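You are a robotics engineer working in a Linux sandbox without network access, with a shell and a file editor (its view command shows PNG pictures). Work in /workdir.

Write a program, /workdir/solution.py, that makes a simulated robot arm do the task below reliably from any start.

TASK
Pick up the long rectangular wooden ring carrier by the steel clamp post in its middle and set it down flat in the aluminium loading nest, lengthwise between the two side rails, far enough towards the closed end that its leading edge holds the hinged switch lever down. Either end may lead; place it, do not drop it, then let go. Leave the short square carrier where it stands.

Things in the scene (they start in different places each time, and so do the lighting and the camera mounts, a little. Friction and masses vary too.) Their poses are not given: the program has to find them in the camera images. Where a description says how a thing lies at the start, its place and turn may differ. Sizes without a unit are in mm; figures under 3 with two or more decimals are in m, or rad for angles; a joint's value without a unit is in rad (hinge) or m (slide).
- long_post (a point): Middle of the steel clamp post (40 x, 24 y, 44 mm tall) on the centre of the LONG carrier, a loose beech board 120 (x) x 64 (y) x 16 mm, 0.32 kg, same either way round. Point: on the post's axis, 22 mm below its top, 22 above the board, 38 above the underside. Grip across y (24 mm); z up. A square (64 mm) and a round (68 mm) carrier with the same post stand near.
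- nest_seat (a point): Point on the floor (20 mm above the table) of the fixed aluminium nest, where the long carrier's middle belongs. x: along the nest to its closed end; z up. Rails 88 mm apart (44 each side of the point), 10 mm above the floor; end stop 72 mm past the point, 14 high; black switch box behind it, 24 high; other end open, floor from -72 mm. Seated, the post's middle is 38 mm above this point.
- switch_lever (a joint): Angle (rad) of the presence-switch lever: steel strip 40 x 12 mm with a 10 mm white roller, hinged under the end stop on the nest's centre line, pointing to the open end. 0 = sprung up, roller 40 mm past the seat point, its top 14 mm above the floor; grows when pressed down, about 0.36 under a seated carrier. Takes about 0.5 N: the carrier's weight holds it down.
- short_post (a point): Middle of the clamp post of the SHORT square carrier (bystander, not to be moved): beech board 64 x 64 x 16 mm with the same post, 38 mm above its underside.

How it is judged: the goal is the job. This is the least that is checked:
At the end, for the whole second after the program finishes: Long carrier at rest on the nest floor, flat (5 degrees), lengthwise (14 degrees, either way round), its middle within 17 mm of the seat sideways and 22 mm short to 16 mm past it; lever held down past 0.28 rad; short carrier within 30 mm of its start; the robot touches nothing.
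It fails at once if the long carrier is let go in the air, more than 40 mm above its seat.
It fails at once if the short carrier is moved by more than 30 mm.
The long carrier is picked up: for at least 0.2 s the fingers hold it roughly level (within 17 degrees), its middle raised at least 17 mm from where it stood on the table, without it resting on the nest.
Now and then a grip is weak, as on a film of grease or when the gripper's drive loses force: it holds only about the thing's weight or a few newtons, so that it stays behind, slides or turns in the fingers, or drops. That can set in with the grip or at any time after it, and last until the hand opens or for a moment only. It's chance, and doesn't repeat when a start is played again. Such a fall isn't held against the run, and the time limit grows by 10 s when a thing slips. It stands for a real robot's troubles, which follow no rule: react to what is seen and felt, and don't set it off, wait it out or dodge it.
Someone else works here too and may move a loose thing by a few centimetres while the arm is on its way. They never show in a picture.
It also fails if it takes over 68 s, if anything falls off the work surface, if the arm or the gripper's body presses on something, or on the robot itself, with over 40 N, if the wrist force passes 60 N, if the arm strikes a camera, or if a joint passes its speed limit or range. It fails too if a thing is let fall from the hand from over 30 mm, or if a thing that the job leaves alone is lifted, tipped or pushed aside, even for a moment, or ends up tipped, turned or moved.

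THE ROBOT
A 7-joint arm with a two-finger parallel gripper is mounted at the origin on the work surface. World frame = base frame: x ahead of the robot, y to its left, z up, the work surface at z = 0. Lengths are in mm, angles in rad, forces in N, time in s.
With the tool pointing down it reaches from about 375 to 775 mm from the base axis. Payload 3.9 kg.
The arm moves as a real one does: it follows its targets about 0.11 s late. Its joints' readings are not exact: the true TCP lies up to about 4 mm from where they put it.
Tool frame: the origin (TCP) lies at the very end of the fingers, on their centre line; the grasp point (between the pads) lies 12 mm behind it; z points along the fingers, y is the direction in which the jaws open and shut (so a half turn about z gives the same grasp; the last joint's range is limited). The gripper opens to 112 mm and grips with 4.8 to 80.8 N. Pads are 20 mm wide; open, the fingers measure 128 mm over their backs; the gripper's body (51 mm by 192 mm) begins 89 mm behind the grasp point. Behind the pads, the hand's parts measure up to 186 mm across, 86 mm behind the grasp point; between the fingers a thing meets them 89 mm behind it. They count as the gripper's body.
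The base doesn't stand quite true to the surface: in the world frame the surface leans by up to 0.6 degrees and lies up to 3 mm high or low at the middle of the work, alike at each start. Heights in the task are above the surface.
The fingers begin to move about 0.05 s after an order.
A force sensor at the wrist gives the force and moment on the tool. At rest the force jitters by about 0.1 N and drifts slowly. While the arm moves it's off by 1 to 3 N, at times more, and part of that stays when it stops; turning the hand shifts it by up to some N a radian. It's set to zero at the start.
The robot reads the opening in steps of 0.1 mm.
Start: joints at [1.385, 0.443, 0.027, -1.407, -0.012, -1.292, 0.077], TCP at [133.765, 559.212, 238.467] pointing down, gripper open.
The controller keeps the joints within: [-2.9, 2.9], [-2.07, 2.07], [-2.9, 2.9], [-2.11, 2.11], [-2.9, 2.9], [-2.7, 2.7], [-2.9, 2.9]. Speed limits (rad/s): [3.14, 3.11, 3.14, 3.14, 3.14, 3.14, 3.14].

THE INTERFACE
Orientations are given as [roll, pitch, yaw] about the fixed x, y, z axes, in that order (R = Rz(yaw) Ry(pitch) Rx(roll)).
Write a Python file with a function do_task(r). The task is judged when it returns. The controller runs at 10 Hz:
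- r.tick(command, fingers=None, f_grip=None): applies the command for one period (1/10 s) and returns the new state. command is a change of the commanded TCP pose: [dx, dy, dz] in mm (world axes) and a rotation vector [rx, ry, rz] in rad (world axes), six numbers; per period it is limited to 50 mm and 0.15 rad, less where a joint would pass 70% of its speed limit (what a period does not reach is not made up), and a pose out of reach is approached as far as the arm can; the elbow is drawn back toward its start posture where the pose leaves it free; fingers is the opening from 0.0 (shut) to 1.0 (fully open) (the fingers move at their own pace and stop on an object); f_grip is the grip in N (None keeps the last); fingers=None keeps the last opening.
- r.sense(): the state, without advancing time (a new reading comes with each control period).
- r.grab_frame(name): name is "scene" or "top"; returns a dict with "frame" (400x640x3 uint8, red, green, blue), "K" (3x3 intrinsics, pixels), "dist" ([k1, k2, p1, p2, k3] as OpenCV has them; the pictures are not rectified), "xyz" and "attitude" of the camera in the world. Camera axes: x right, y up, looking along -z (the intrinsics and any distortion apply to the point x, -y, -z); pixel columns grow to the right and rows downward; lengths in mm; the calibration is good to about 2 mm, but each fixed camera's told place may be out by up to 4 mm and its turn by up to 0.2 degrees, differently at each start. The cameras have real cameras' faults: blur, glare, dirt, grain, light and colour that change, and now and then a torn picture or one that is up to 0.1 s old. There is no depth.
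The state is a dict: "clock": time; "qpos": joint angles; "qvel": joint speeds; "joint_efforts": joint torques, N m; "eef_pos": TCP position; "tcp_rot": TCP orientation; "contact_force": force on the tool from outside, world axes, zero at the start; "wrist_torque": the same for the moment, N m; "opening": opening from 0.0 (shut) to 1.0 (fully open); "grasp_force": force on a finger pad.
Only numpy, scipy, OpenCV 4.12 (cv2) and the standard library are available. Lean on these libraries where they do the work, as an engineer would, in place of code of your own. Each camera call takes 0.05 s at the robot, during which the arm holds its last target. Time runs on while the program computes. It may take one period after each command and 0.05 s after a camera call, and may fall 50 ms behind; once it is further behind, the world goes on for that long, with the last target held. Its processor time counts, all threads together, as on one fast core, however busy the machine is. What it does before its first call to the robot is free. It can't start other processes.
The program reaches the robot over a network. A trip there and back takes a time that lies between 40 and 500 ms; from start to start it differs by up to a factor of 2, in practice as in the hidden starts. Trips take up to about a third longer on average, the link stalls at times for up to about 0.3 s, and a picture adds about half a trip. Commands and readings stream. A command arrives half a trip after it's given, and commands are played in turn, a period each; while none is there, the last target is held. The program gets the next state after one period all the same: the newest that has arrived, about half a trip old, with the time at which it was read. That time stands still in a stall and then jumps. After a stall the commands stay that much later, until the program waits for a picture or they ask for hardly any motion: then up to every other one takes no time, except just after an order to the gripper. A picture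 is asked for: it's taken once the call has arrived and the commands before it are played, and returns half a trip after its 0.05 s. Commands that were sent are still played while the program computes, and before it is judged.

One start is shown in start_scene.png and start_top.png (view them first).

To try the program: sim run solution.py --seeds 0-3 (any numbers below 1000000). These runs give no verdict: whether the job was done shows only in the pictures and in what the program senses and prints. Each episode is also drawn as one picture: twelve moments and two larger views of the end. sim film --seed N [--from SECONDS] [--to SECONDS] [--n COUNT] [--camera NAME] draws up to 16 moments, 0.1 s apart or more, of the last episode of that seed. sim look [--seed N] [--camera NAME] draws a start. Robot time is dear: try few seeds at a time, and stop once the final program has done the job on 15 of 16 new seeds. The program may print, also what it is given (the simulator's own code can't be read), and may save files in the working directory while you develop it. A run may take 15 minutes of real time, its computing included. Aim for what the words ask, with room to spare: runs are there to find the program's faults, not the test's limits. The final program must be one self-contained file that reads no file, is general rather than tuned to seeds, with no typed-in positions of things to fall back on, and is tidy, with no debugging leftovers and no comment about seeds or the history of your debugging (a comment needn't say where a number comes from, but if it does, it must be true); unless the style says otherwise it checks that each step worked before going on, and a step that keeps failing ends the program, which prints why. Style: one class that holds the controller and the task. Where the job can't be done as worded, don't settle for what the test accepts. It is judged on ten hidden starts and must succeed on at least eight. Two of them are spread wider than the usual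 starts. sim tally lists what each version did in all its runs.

View /workdir/start_scene.png

View /workdir/start_top.png

```bash
cd /workdir; ls -la; sim --help; nproc; python3 -V; python3 -c "import numpy,scipy,cv2;print(numpy.__version__,scipy.__version__,cv2.__version__)"
```

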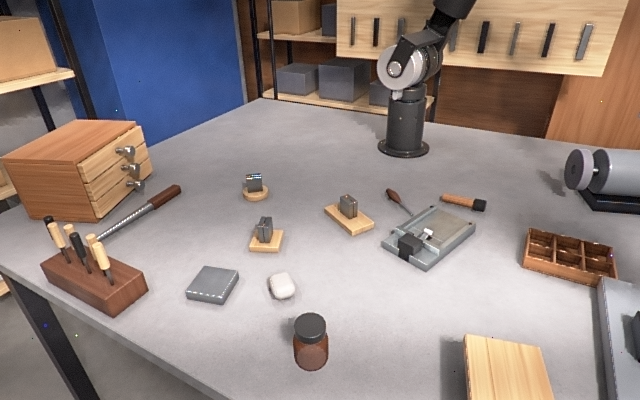

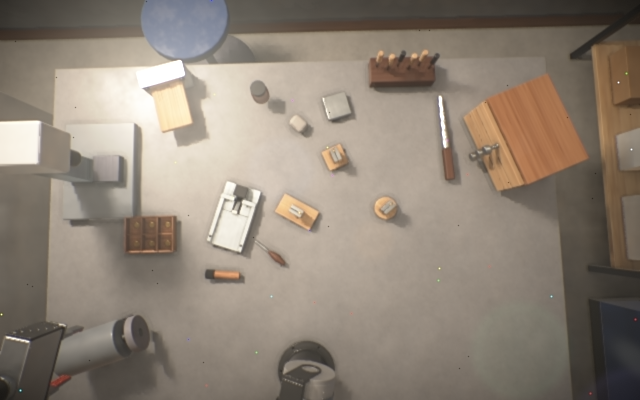

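```text
total 620
drwxr-xr-x  3 agent agent   4096 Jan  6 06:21 .
drwxr-xr-x 23 root  root    4096 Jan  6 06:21 ..
drwxr-xr-x  2 agent agent   4096 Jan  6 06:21 pics
-rw-r--r--  1 agent agent 382843 Jan  1  1970 start_scene.png
-rw-r--r--  1 agent agent 234942 Jan  1  1970 start_top.png
usage: sim [-h] {run,look,film,tally} ...

positional arguments:
  {run,look,film,tally}

options:
  -h, --help            show this help message and exit
4
Python 3.13.15
2.3.5 1.16.1 4.12.0
```

```bash
cd /workdir; sim run --help; sim look --help; sim film --help; sim tally; ls pics; sim look --seed 1; ls pics
```

```text
usage: sim run [-h] [--seeds SEEDS] [--film] program

positional arguments:
  program

options:
  -h, --help     show this help message and exit
  --seeds SEEDS
  --film
usage: sim look [-h] [--seed SEED] [--camera CAMERA]

options:
  -h, --help       show this help message and exit
  --seed SEED
  --camera CAMERA
usage: sim film [-h] [--seed SEED] [--from START] [--to STOP] [--n N]
                [--camera CAMERA]

options:
  -h, --help       show this help message and exit
  --seed SEED
  --from START
  --to STOP
  --n N
  --camera CAMERA
no runs yet
picture: /workdir/pics/look_1.png
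look_1.png
```

View /workdir/pics/look_1.png

```bash
cd /workdir; mkdir -p data; cat > cap.py <<'E'
import numpy as np, pickle, os, time
def do_task(r):
    s=r.sense(); out={'s':s,'f':[]}
    for n in ['top','scene']*3:
        f=r.grab_frame(n); out['f'].append((n,f)); print(n,r.sense()['clock'])
    print(s); print({k:v for k,v in out['f'][0][1].items() if k!='frame'}); print({k:v for k,v in out['f'][1][1].items() if k!='frame'})
    i=len([x for x in os.listdir('/workdir/data') if x.startswith('cap')])
    pickle.dump(out,open('/workdir/data/cap%d_%d.pkl'%(i,int(out['f'][0][1]['frame'].sum())%10000),'wb'))
E
sim run cap.py --seeds 0-1; ls data
```

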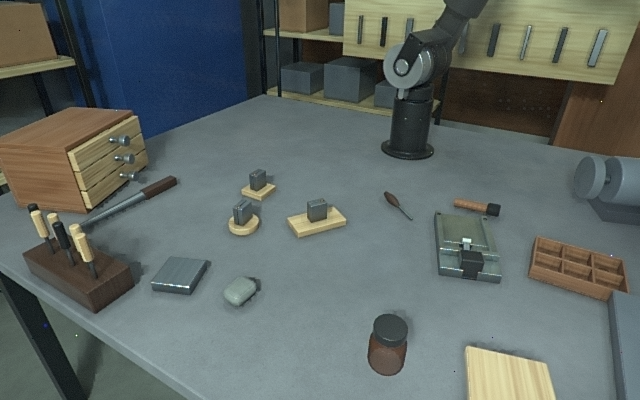

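```text
seed 0: ran (3.79 s)
  peaks (forces smoothed over 0.04 s; joint_speed as a share of its limit): {'wrist_N': 0.15, 'joint_speed': 0.0}
  printed:
    top 0.3083
    scene 0.7083
    top 1.125
    scene 1.5333
    top 1.9583
    scene 2.375
    {'clock': 0.0, 'qpos': array([ 1.38488067,  0.44350319,  0.02752733, -1.40801418, -0.0120995 ,
           -1.29167051,  0.077044  ]), 'qvel': array([-0.00065103, -0.00033534, -0.0007424 , -0.00055259,  0.00031634,
            0.00124209, -0.00018007]), 'joint_efforts': array([-1.24115024e-01, -4.05135344e+01, -1.46799477e+00,  1.79189711e+01,
           -7.28277950e-01,  4.59415258e-02,  1.56709653e-02]), 'eef_pos': array([133.61408808, 558.86854515, 237.8454094 ]), 'tcp_rot': array([-3.14151862e+00,  1.43824804e-03,  1.33605254e+00]), 'contact_force': array([0., 0., 0.]), 'wrist_torque': array([-0.00343315, -0.00222069, -0.005164  ]), 'grasp_force': 0.0, 'opening': 1.0005173951828725}
    {'K': array([[391.81,   0.  , 319.48],
           [  0.  , 391.29, 198.18],
           [  0.  ,   0.  ,   1.  ]]), 'dist': array([-0.05131,  0.06301, -0.00028,  0.00131, -0.0217 ]), 'xyz': array([ 406.33406652,  -67.89312958, 1196.29462024]), 'attitude': array([ 0.10042847, -0.01143581, -1.57669512])}
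    {'K': array([[381.24,   0.  , 312.84],
           [  0.  , 380.86, 198.35],
           [  0.  ,   0.  ,   1.  ]]), 'dist': array([0., 0., 0., 0., 0.]), 'xyz': array([1152.76451868,  345.49956825,  524.48172253]), 'attitude': array([ 1.01791353e+00, -8.45396642e-04,  2.14047449e+00])}
seed 1: ran (4.41 s)
  peaks (forces smoothed over 0.04 s; joint_speed as a share of its limit): {'wrist_N': 0.15, 'joint_speed': 0.0}
  printed:
    top 0.3667
    scene 0.875
    top 1.3917
    scene 1.9167
    top 2.4417
    scene 2.9583
    {'clock': 0.0, 'qpos': array([ 1.38490884,  0.44352901,  0.02748804, -1.40804222, -0.01209155,
           -1.291596  ,  0.07698832]), 'qvel': array([-5.56535729e-04, -9.53510053e-05,  4.90498280e-04,  6.44722453e-06,
            3.97453630e-04,  7.51579519e-04,  5.06298952e-06]), 'joint_efforts': array([-1.21828609e-01, -4.04965213e+01, -1.45981595e+00,  1.79392233e+01,
           -7.13122893e-01,  5.24757497e-02,  1.54045858e-02]), 'eef_pos': array([133.61739344, 558.87732295, 237.82154634]), 'tcp_rot': array([-3.14152534e+00,  1.41746642e-03,  1.33609902e+00]), 'contact_force': array([0., 0., 0.]), 'wrist_torque': array([ 0.00509589, -0.01165915,  0.00344948]), 'grasp_force': 0.0, 'opening': 1.0005173951828725}
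    {'K': array([[391.81,   0.  , 319.48],
           [  0.  , 391.29, 198.18],
           [  0.  ,   0.  ,   1.  ]]), 'dist': array([-0.05131,  0.06301, -0.00028,  0.00131, -0.0217 ]), 'xyz': array([ 391.37702253,  -57.86616356, 1218.90017189]), 'attitude': array([ 0.10981579, -0.00761971, -1.5909334 ])}
    {'K': array([[381.24,   0.  , 312.84],
           [  0.  , 380.86, 198.35],
           [  0.  ,   0.  ,   1.  ]]), 'dist': array([0., 0., 0., 0., 0.]), 'xyz': array([1154.57150386,  323.16513464,  488.22147494]), 'attitude': array([ 1.04062082e+00, -7.23015385e-04,  2.10286784e+00])}
2 run
cap0_7067.pkl
cap1_4778.pkl
```

```bash
cd /workdir; cat > cap.py <<'E'
import numpy as np, pickle, os, time
def do_task(r):
    s=r.sense(); out={'s':s,'f':[]}
    for n in ['top','scene']*2:
        f=r.grab_frame(n); out['f'].append((n,f))
    k=int(out['f'][0][1]['frame'].sum())%10000
    print(r.sense()['clock'],k)
    pickle.dump(out,open('/workdir/data/capx_%d.pkl'%k,'wb'))
E
sim run cap.py --seeds 2-15 > cap.log; python3 - <<'E'
import re,os,glob
t=open('cap.log').read()
for m in re.finditer(r'seed (\d+):.*?printed:\s+([\d.]+) (\d+)',t,re.S):
    print(m.groups()); os.rename('data/capx_%s.pkl'%m[3],'data/s%s.pkl'%m[1])
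os.rename(glob.glob('data/cap0*')[0],'data/s0.pkl');os.rename(glob.glob('data/cap1*')[0],'data/s1.pkl')
E
cat > util.py <<'E'
import numpy as np, cv2, pickle
from scipy.spatial.transform import Rotation as Rot
def load(s): return pickle.load(open(f'/workdir/data/s{s}.pkl','rb'))
def proj(f,P):
    R=Rot.from_euler('xyz',f['attitude']).as_matrix()@np.diag([1,-1,-1])
    Q=(np.asarray(P,float).reshape(-1,3)-f['xyz'])@R
    x,y=Q[:,0]/Q[:,2],Q[:,1]/Q[:,2];k1,k2,p1,p2,k3=f['dist'];r=x*x+y*y;g=1+r*(k1+r*(k2+r*k3))
    u=x*g+2*p1*x*y+p2*(r+2*x*x);v=y*g+p1*(r+2*y*y)+2*p2*x*y
    return np.c_[u*f['K'][0,0]+f['K'][0,2],v*f['K'][1,1]+f['K'][1,2]]
def ortho(f,z,x0,x1,y0,y1,res):
    X,Y=np.meshgrid(np.arange(x1,x0,-res),np.arange(y1,y0,-res),indexing='ij')
    uv=proj(f,np.c_[X.ravel(),Y.ravel(),np.full(X.size,z)]).astype('f4').reshape(*X.shape,2)
    return cv2.remap(f['frame'],uv,None,cv2.INTER_CUBIC)
E
python3 - <<'E'
from util import *
ims=[ortho(load(s)['f'][0][1],16,250,800,-450,450,1.8) for s in range(16)]
cv2.imwrite('pics/m.png',np.vstack([np.hstack(ims[i:i+4]) for i in range(0,16,4)])[...,::-1])
ims=[load(s)['f'][1][1]['frame'][130:350,120:560] for s in range(16)]
cv2.imwrite('pics/m2.png',np.vstack([np.hstack(ims[i:i+4]) for i in range(0,16,4)])[...,::-1])
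E
```

View /workdir/pics/m.png

View /workdir/pics/m2.png

```text
('2', '1.2917', '8515')
('3', '1.5083', '1209')
('4', '1.9583', '1135')
('5', '1.65', '5989')
('6', '2.0833', '6588')
('7', '1.55', '3414')
('8', '2.0333', '1303')
('9', '1.9917', '6658')
('10', '1.3083', '1381')
('11', '1.8917', '4069')
('12', '1.8583', '5853')
('13', '1.2833', '3289')
('14', '1.9417', '1065')
('15', '1.9333', '1369')
```

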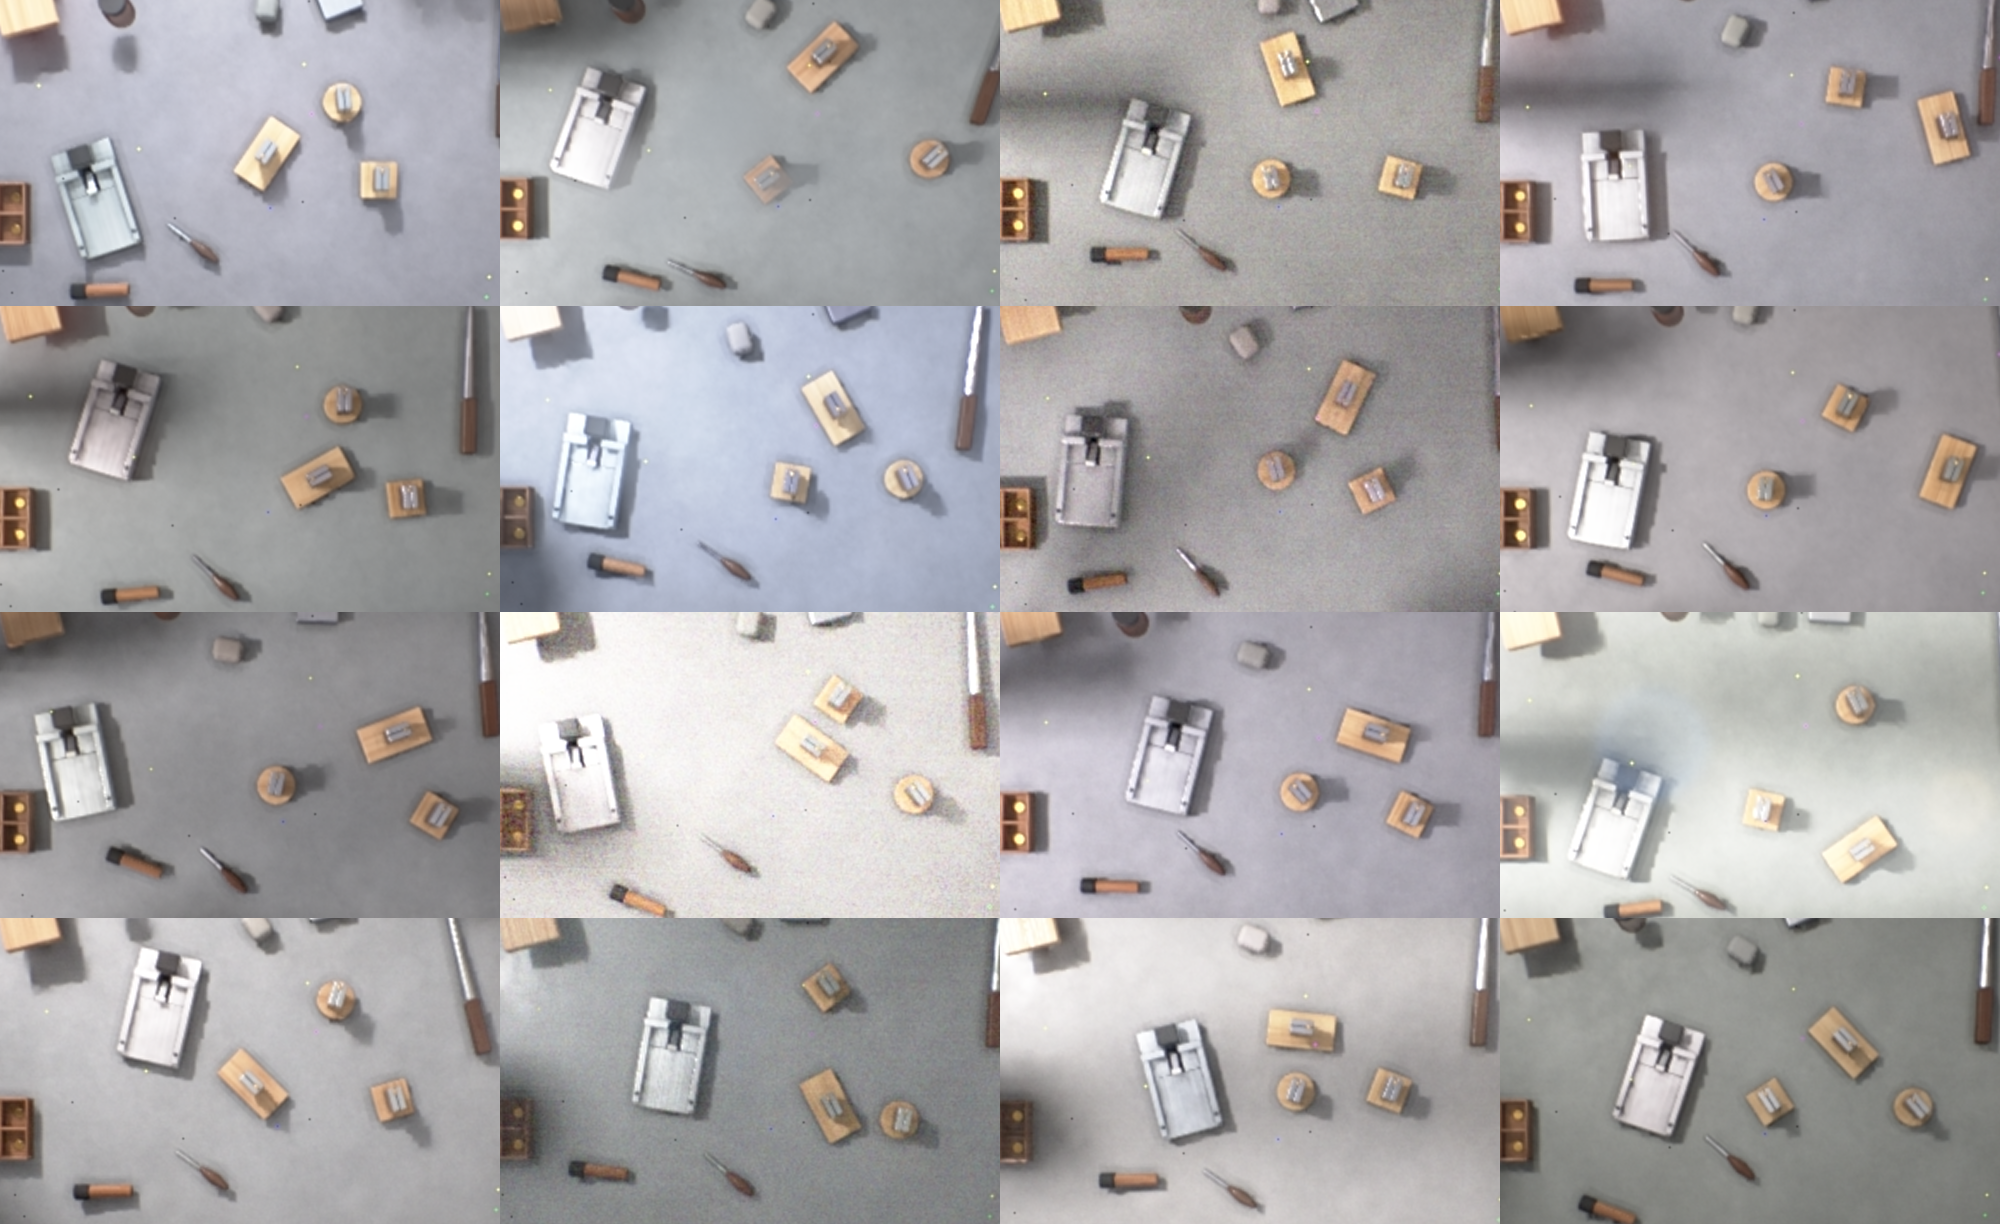

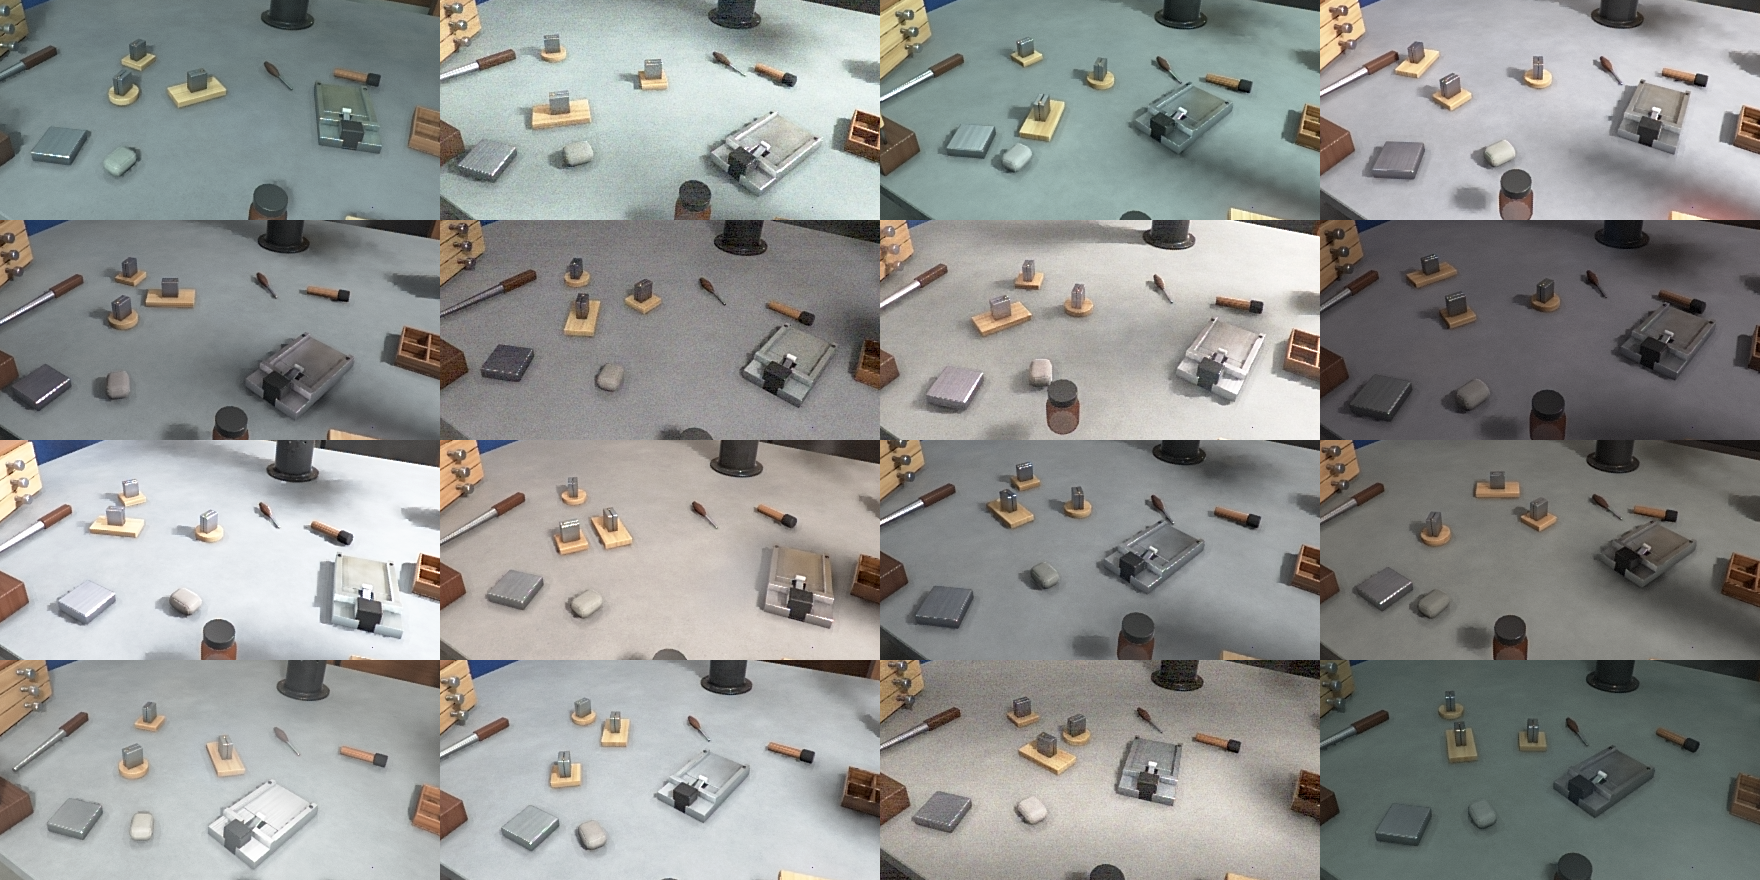

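```bash
cd /workdir; python3 - <<'E'
from util import *
ims=[]
for s,(x,y) in {3:(470,245),7:(470,255),10:(540,145),12:(640,160),13:(550,135),8:(530,315)}.items():
    d=load(s); col=[]
    for n in ['top','scene']:
        fs=[f for m,f in d['f'] if m==n]; im=np.mean([f['frame'] for f in fs],0).astype('u1')
        u,v=proj(fs[0],[x,y,20])[0].astype(int); h=48 if n=='top' else 66
        col.append(cv2.resize(im[v-h:v+h,u-h:u+h],(620,620),interpolation=cv2.INTER_CUBIC))
    ims.append(np.vstack(col))
cv2.imwrite('pics/m.png',np.hstack(ims[:3])[...,::-1]);cv2.imwrite('pics/m2.png',np.hstack(ims[3:])[...,::-1])
E
```

View /workdir/pics/m.png

View /workdir/pics/m2.png

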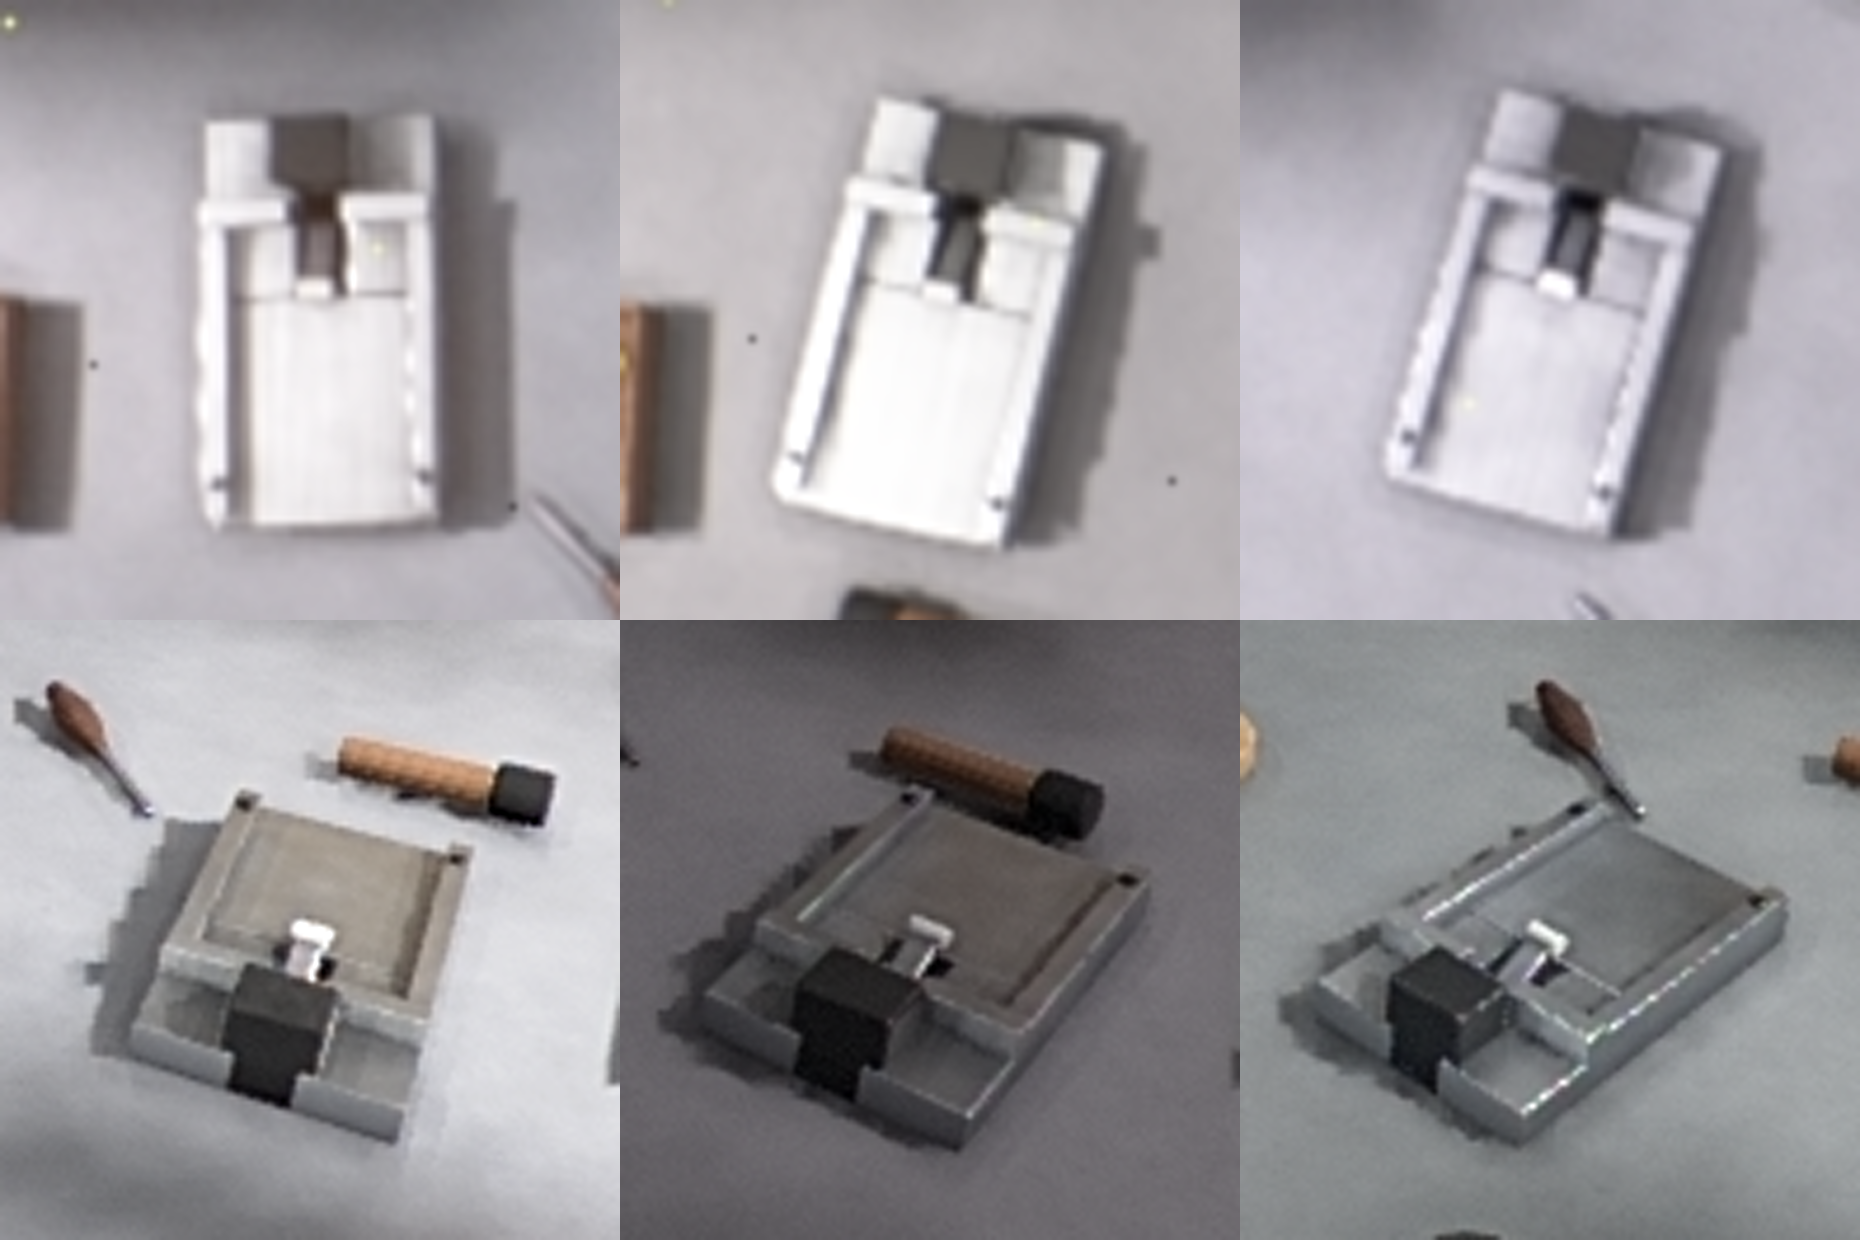

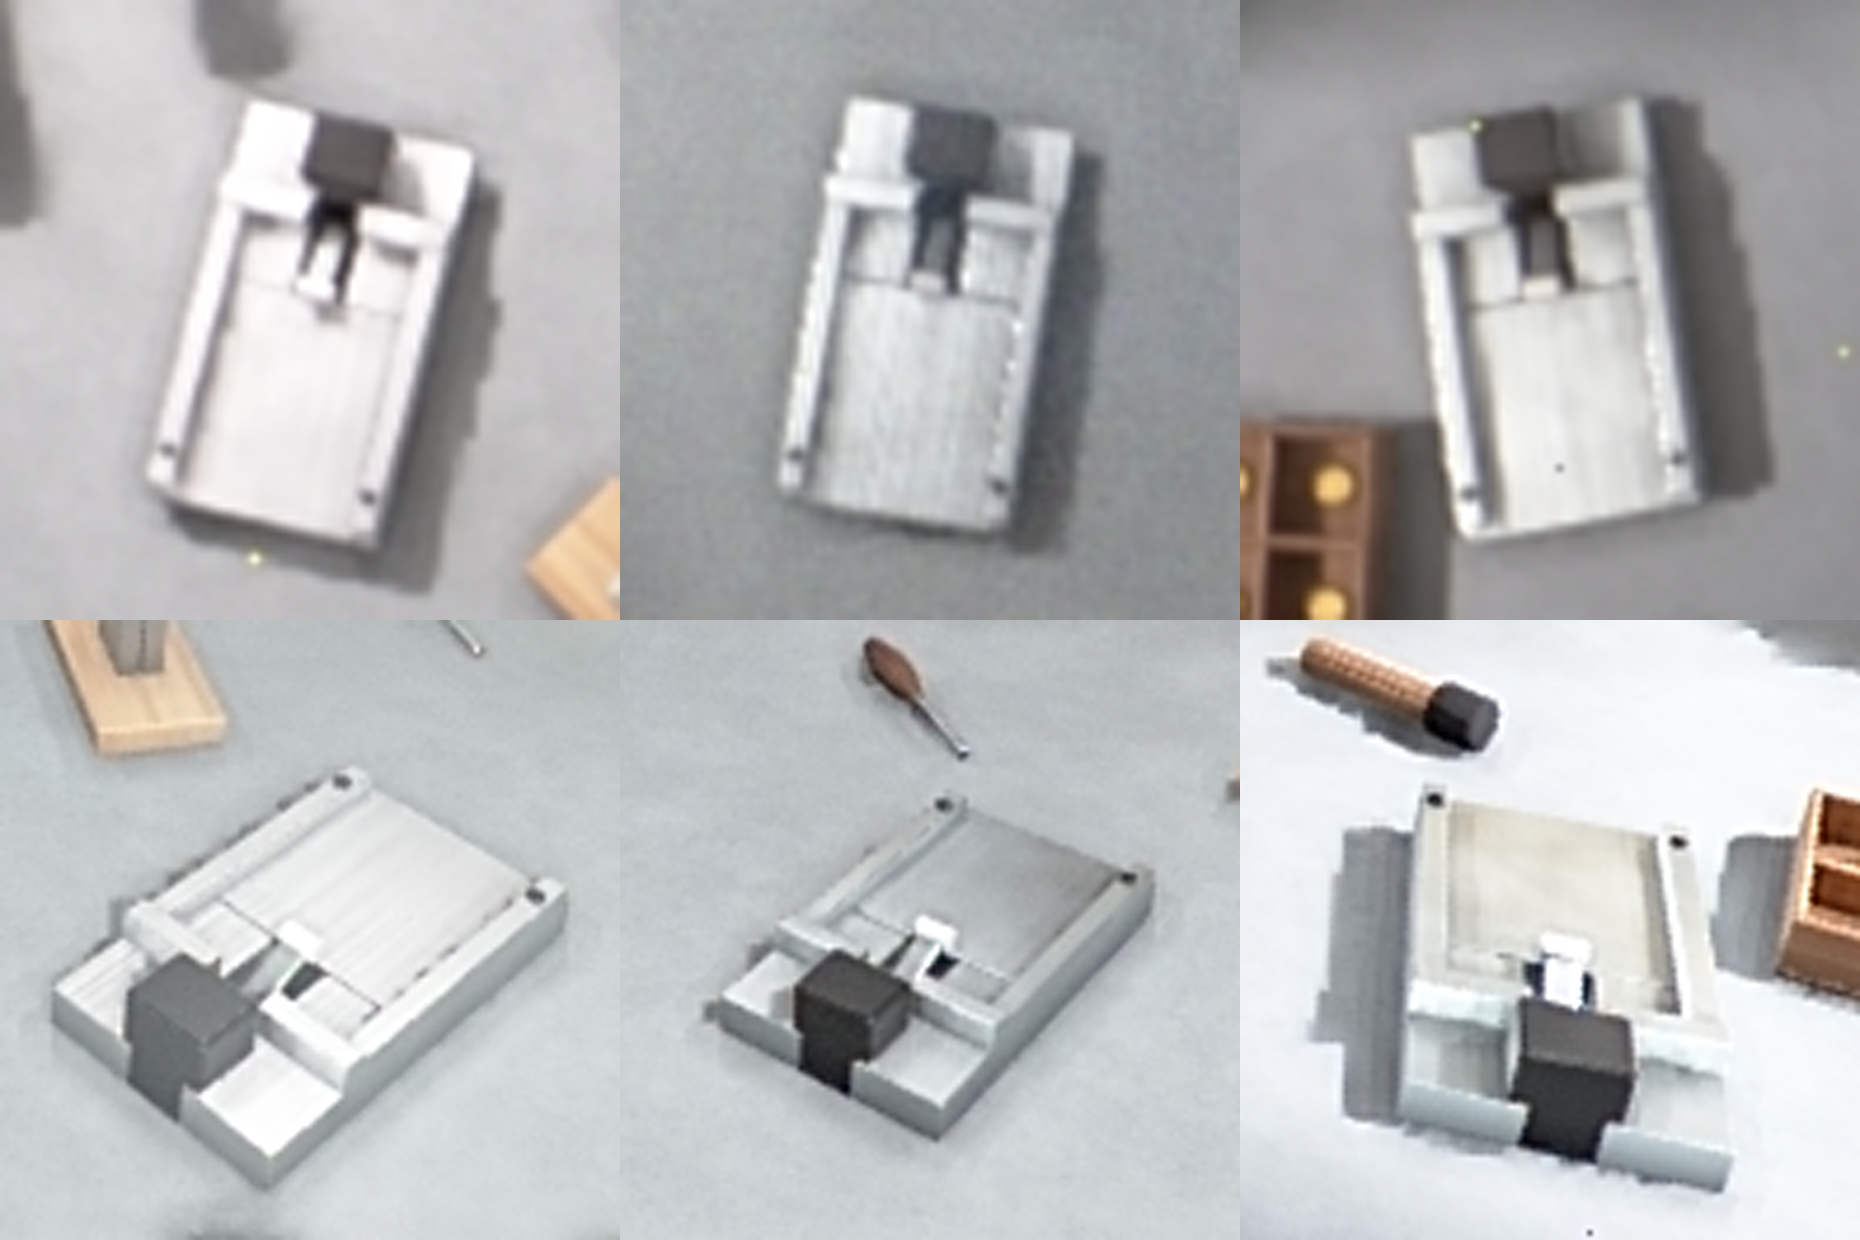

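```bash
cd /workdir; cat > g1.py <<'E'
from util import *
res=3.
def tmpl(a):
    g=np.arange(45,-46,-1)*res;X,Y=np.meshgrid(g,g,indexing='ij')
    x=np.cos(a)*X+np.sin(a)*Y+25;y=-np.sin(a)*X+np.cos(a)*Y
    t=np.zeros_like(x);t[(x>-82)&(x<132)&(abs(y)<66)]=-.5
    t[(x>-72)&(x<122)&(abs(y)<56)]=.5
    t[(x>86)&(x<122)&(abs(y)<18)]=-2;t[(x>44)&(x<87)&(abs(y)<11)]=-2
    return t.astype('f4')
def warp(f,p,z,r=.25):
    X,Y=np.meshgrid(np.arange(140,-90,-r),np.arange(75,-75,-r),indexing='ij');c,s=np.cos(p[2]),np.sin(p[2])
    uv=proj(f,np.c_[(p[0]+c*X-s*Y).ravel(),(p[1]+s*X+c*Y).ravel(),np.full(X.size,z)]).astype('f4').reshape(*X.shape,2)
    return cv2.remap(f['frame'],uv,None,cv2.INTER_CUBIC).astype('f4').mean(2)
P={};W=[]
for s in range(16):
    f=load(s)['f'][0][1];o=np.log(ortho(f,30,200,900,-600,600,res).astype('f4').mean(2)+20)
    b=[]
    for a in np.radians(np.arange(-180,180,4)):
        m=cv2.matchTemplate(o,tmpl(a),cv2.TM_CCOEFF_NORMED);_,v,_,l=cv2.minMaxLoc(m)
        b.append((v,900-(l[1]+45)*res-25*np.cos(a),600-(l[0]+45)*res-25*np.sin(a),a))
    v,*p=max(b);P[s]=np.array(p);print(s,round(v,2),np.round(p,2))
from scipy.optimize import minimize
def hp(a): a=np.log(a+20);return a-cv2.GaussianBlur(a,(0,0),6)
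F={s:load(s)['f'][0][1] for s in P}
for it in range(2):
    ref=np.mean([hp(warp(F[s],P[s],30,2)) for s in P],0)
    for s in P:
        P[s]=P[s]+minimize(lambda d:-np.corrcoef(ref.ravel(),hp(warp(F[s],P[s]+d*[1,1,.01],30,2)).ravel())[0,1],np.zeros(3),method='Nelder-Mead',options=dict(initial_simplex=np.vstack([np.zeros(3),2*np.eye(3)]),xatol=.1)).x*[1,1,.01]
pickle.dump(P,open('data/nest0.pk','wb'))
out=[]
for z in (20,30,44):
    m=np.mean([warp(F[s],P[s],z) for s in P],0);m=cv2.normalize(m,None,0,255,cv2.NORM_MINMAX).astype('u1');m=cv2.cvtColor(m,8)
    for x in range(-80,140,20): cv2.line(m,(0,(140-x)*4),(30,(140-x)*4),(0,0,255));cv2.putText(m,str(x),(32,(140-x)*4+4),0,.4,(0,0,255))
    for y in range(-60,70,20): cv2.line(m,((75-y)*4,0),((75-y)*4,20),(0,0,255));cv2.putText(m,str(y),((75-y)*4,34),0,.4,(0,0,255))
    out.append(m)
cv2.imwrite('pics/m.png',np.hstack(out))
E
python3 g1.py
```

View /workdir/pics/m.png

```text
0 0.53 [721.27  59.78  -1.26]
1 0.59 [ 5.4351e+02  2.8155e+02 -3.5000e-01]
2 0.61 [ 4.8897e+02  1.9289e+02 -2.8000e-01]
3 0.58 [4.4306e+02 2.3826e+02 7.0000e-02]
4 0.56 [ 5.6997e+02  2.4989e+02 -2.8000e-01]
5 0.48 [382.73  87.58  -2.3 ]
6 0.47 [7.2193e+02 5.4260e+01 4.9000e-01]
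7 0.57 [ 4.4355e+02  2.5720e+02 -2.1000e-01]
8 0.54 [375.39  91.7   -2.23]
9 0.53 [421.15  82.07  -2.44]
10 0.61 [ 5.1597e+02  1.5389e+02 -2.8000e-01]
11 0.49 [ 4.0551e+02  2.5155e+02 -3.5000e-01]
12 0.62 [ 6.1455e+02  1.6720e+02 -2.1000e-01]
13 0.67 [ 5.2755e+02  1.4620e+02 -2.1000e-01]
14 0.51 [4.8597e+02 1.1911e+02 2.8000e-01]
15 0.66 [ 4.9251e+02  1.7355e+02 -3.5000e-01]
```

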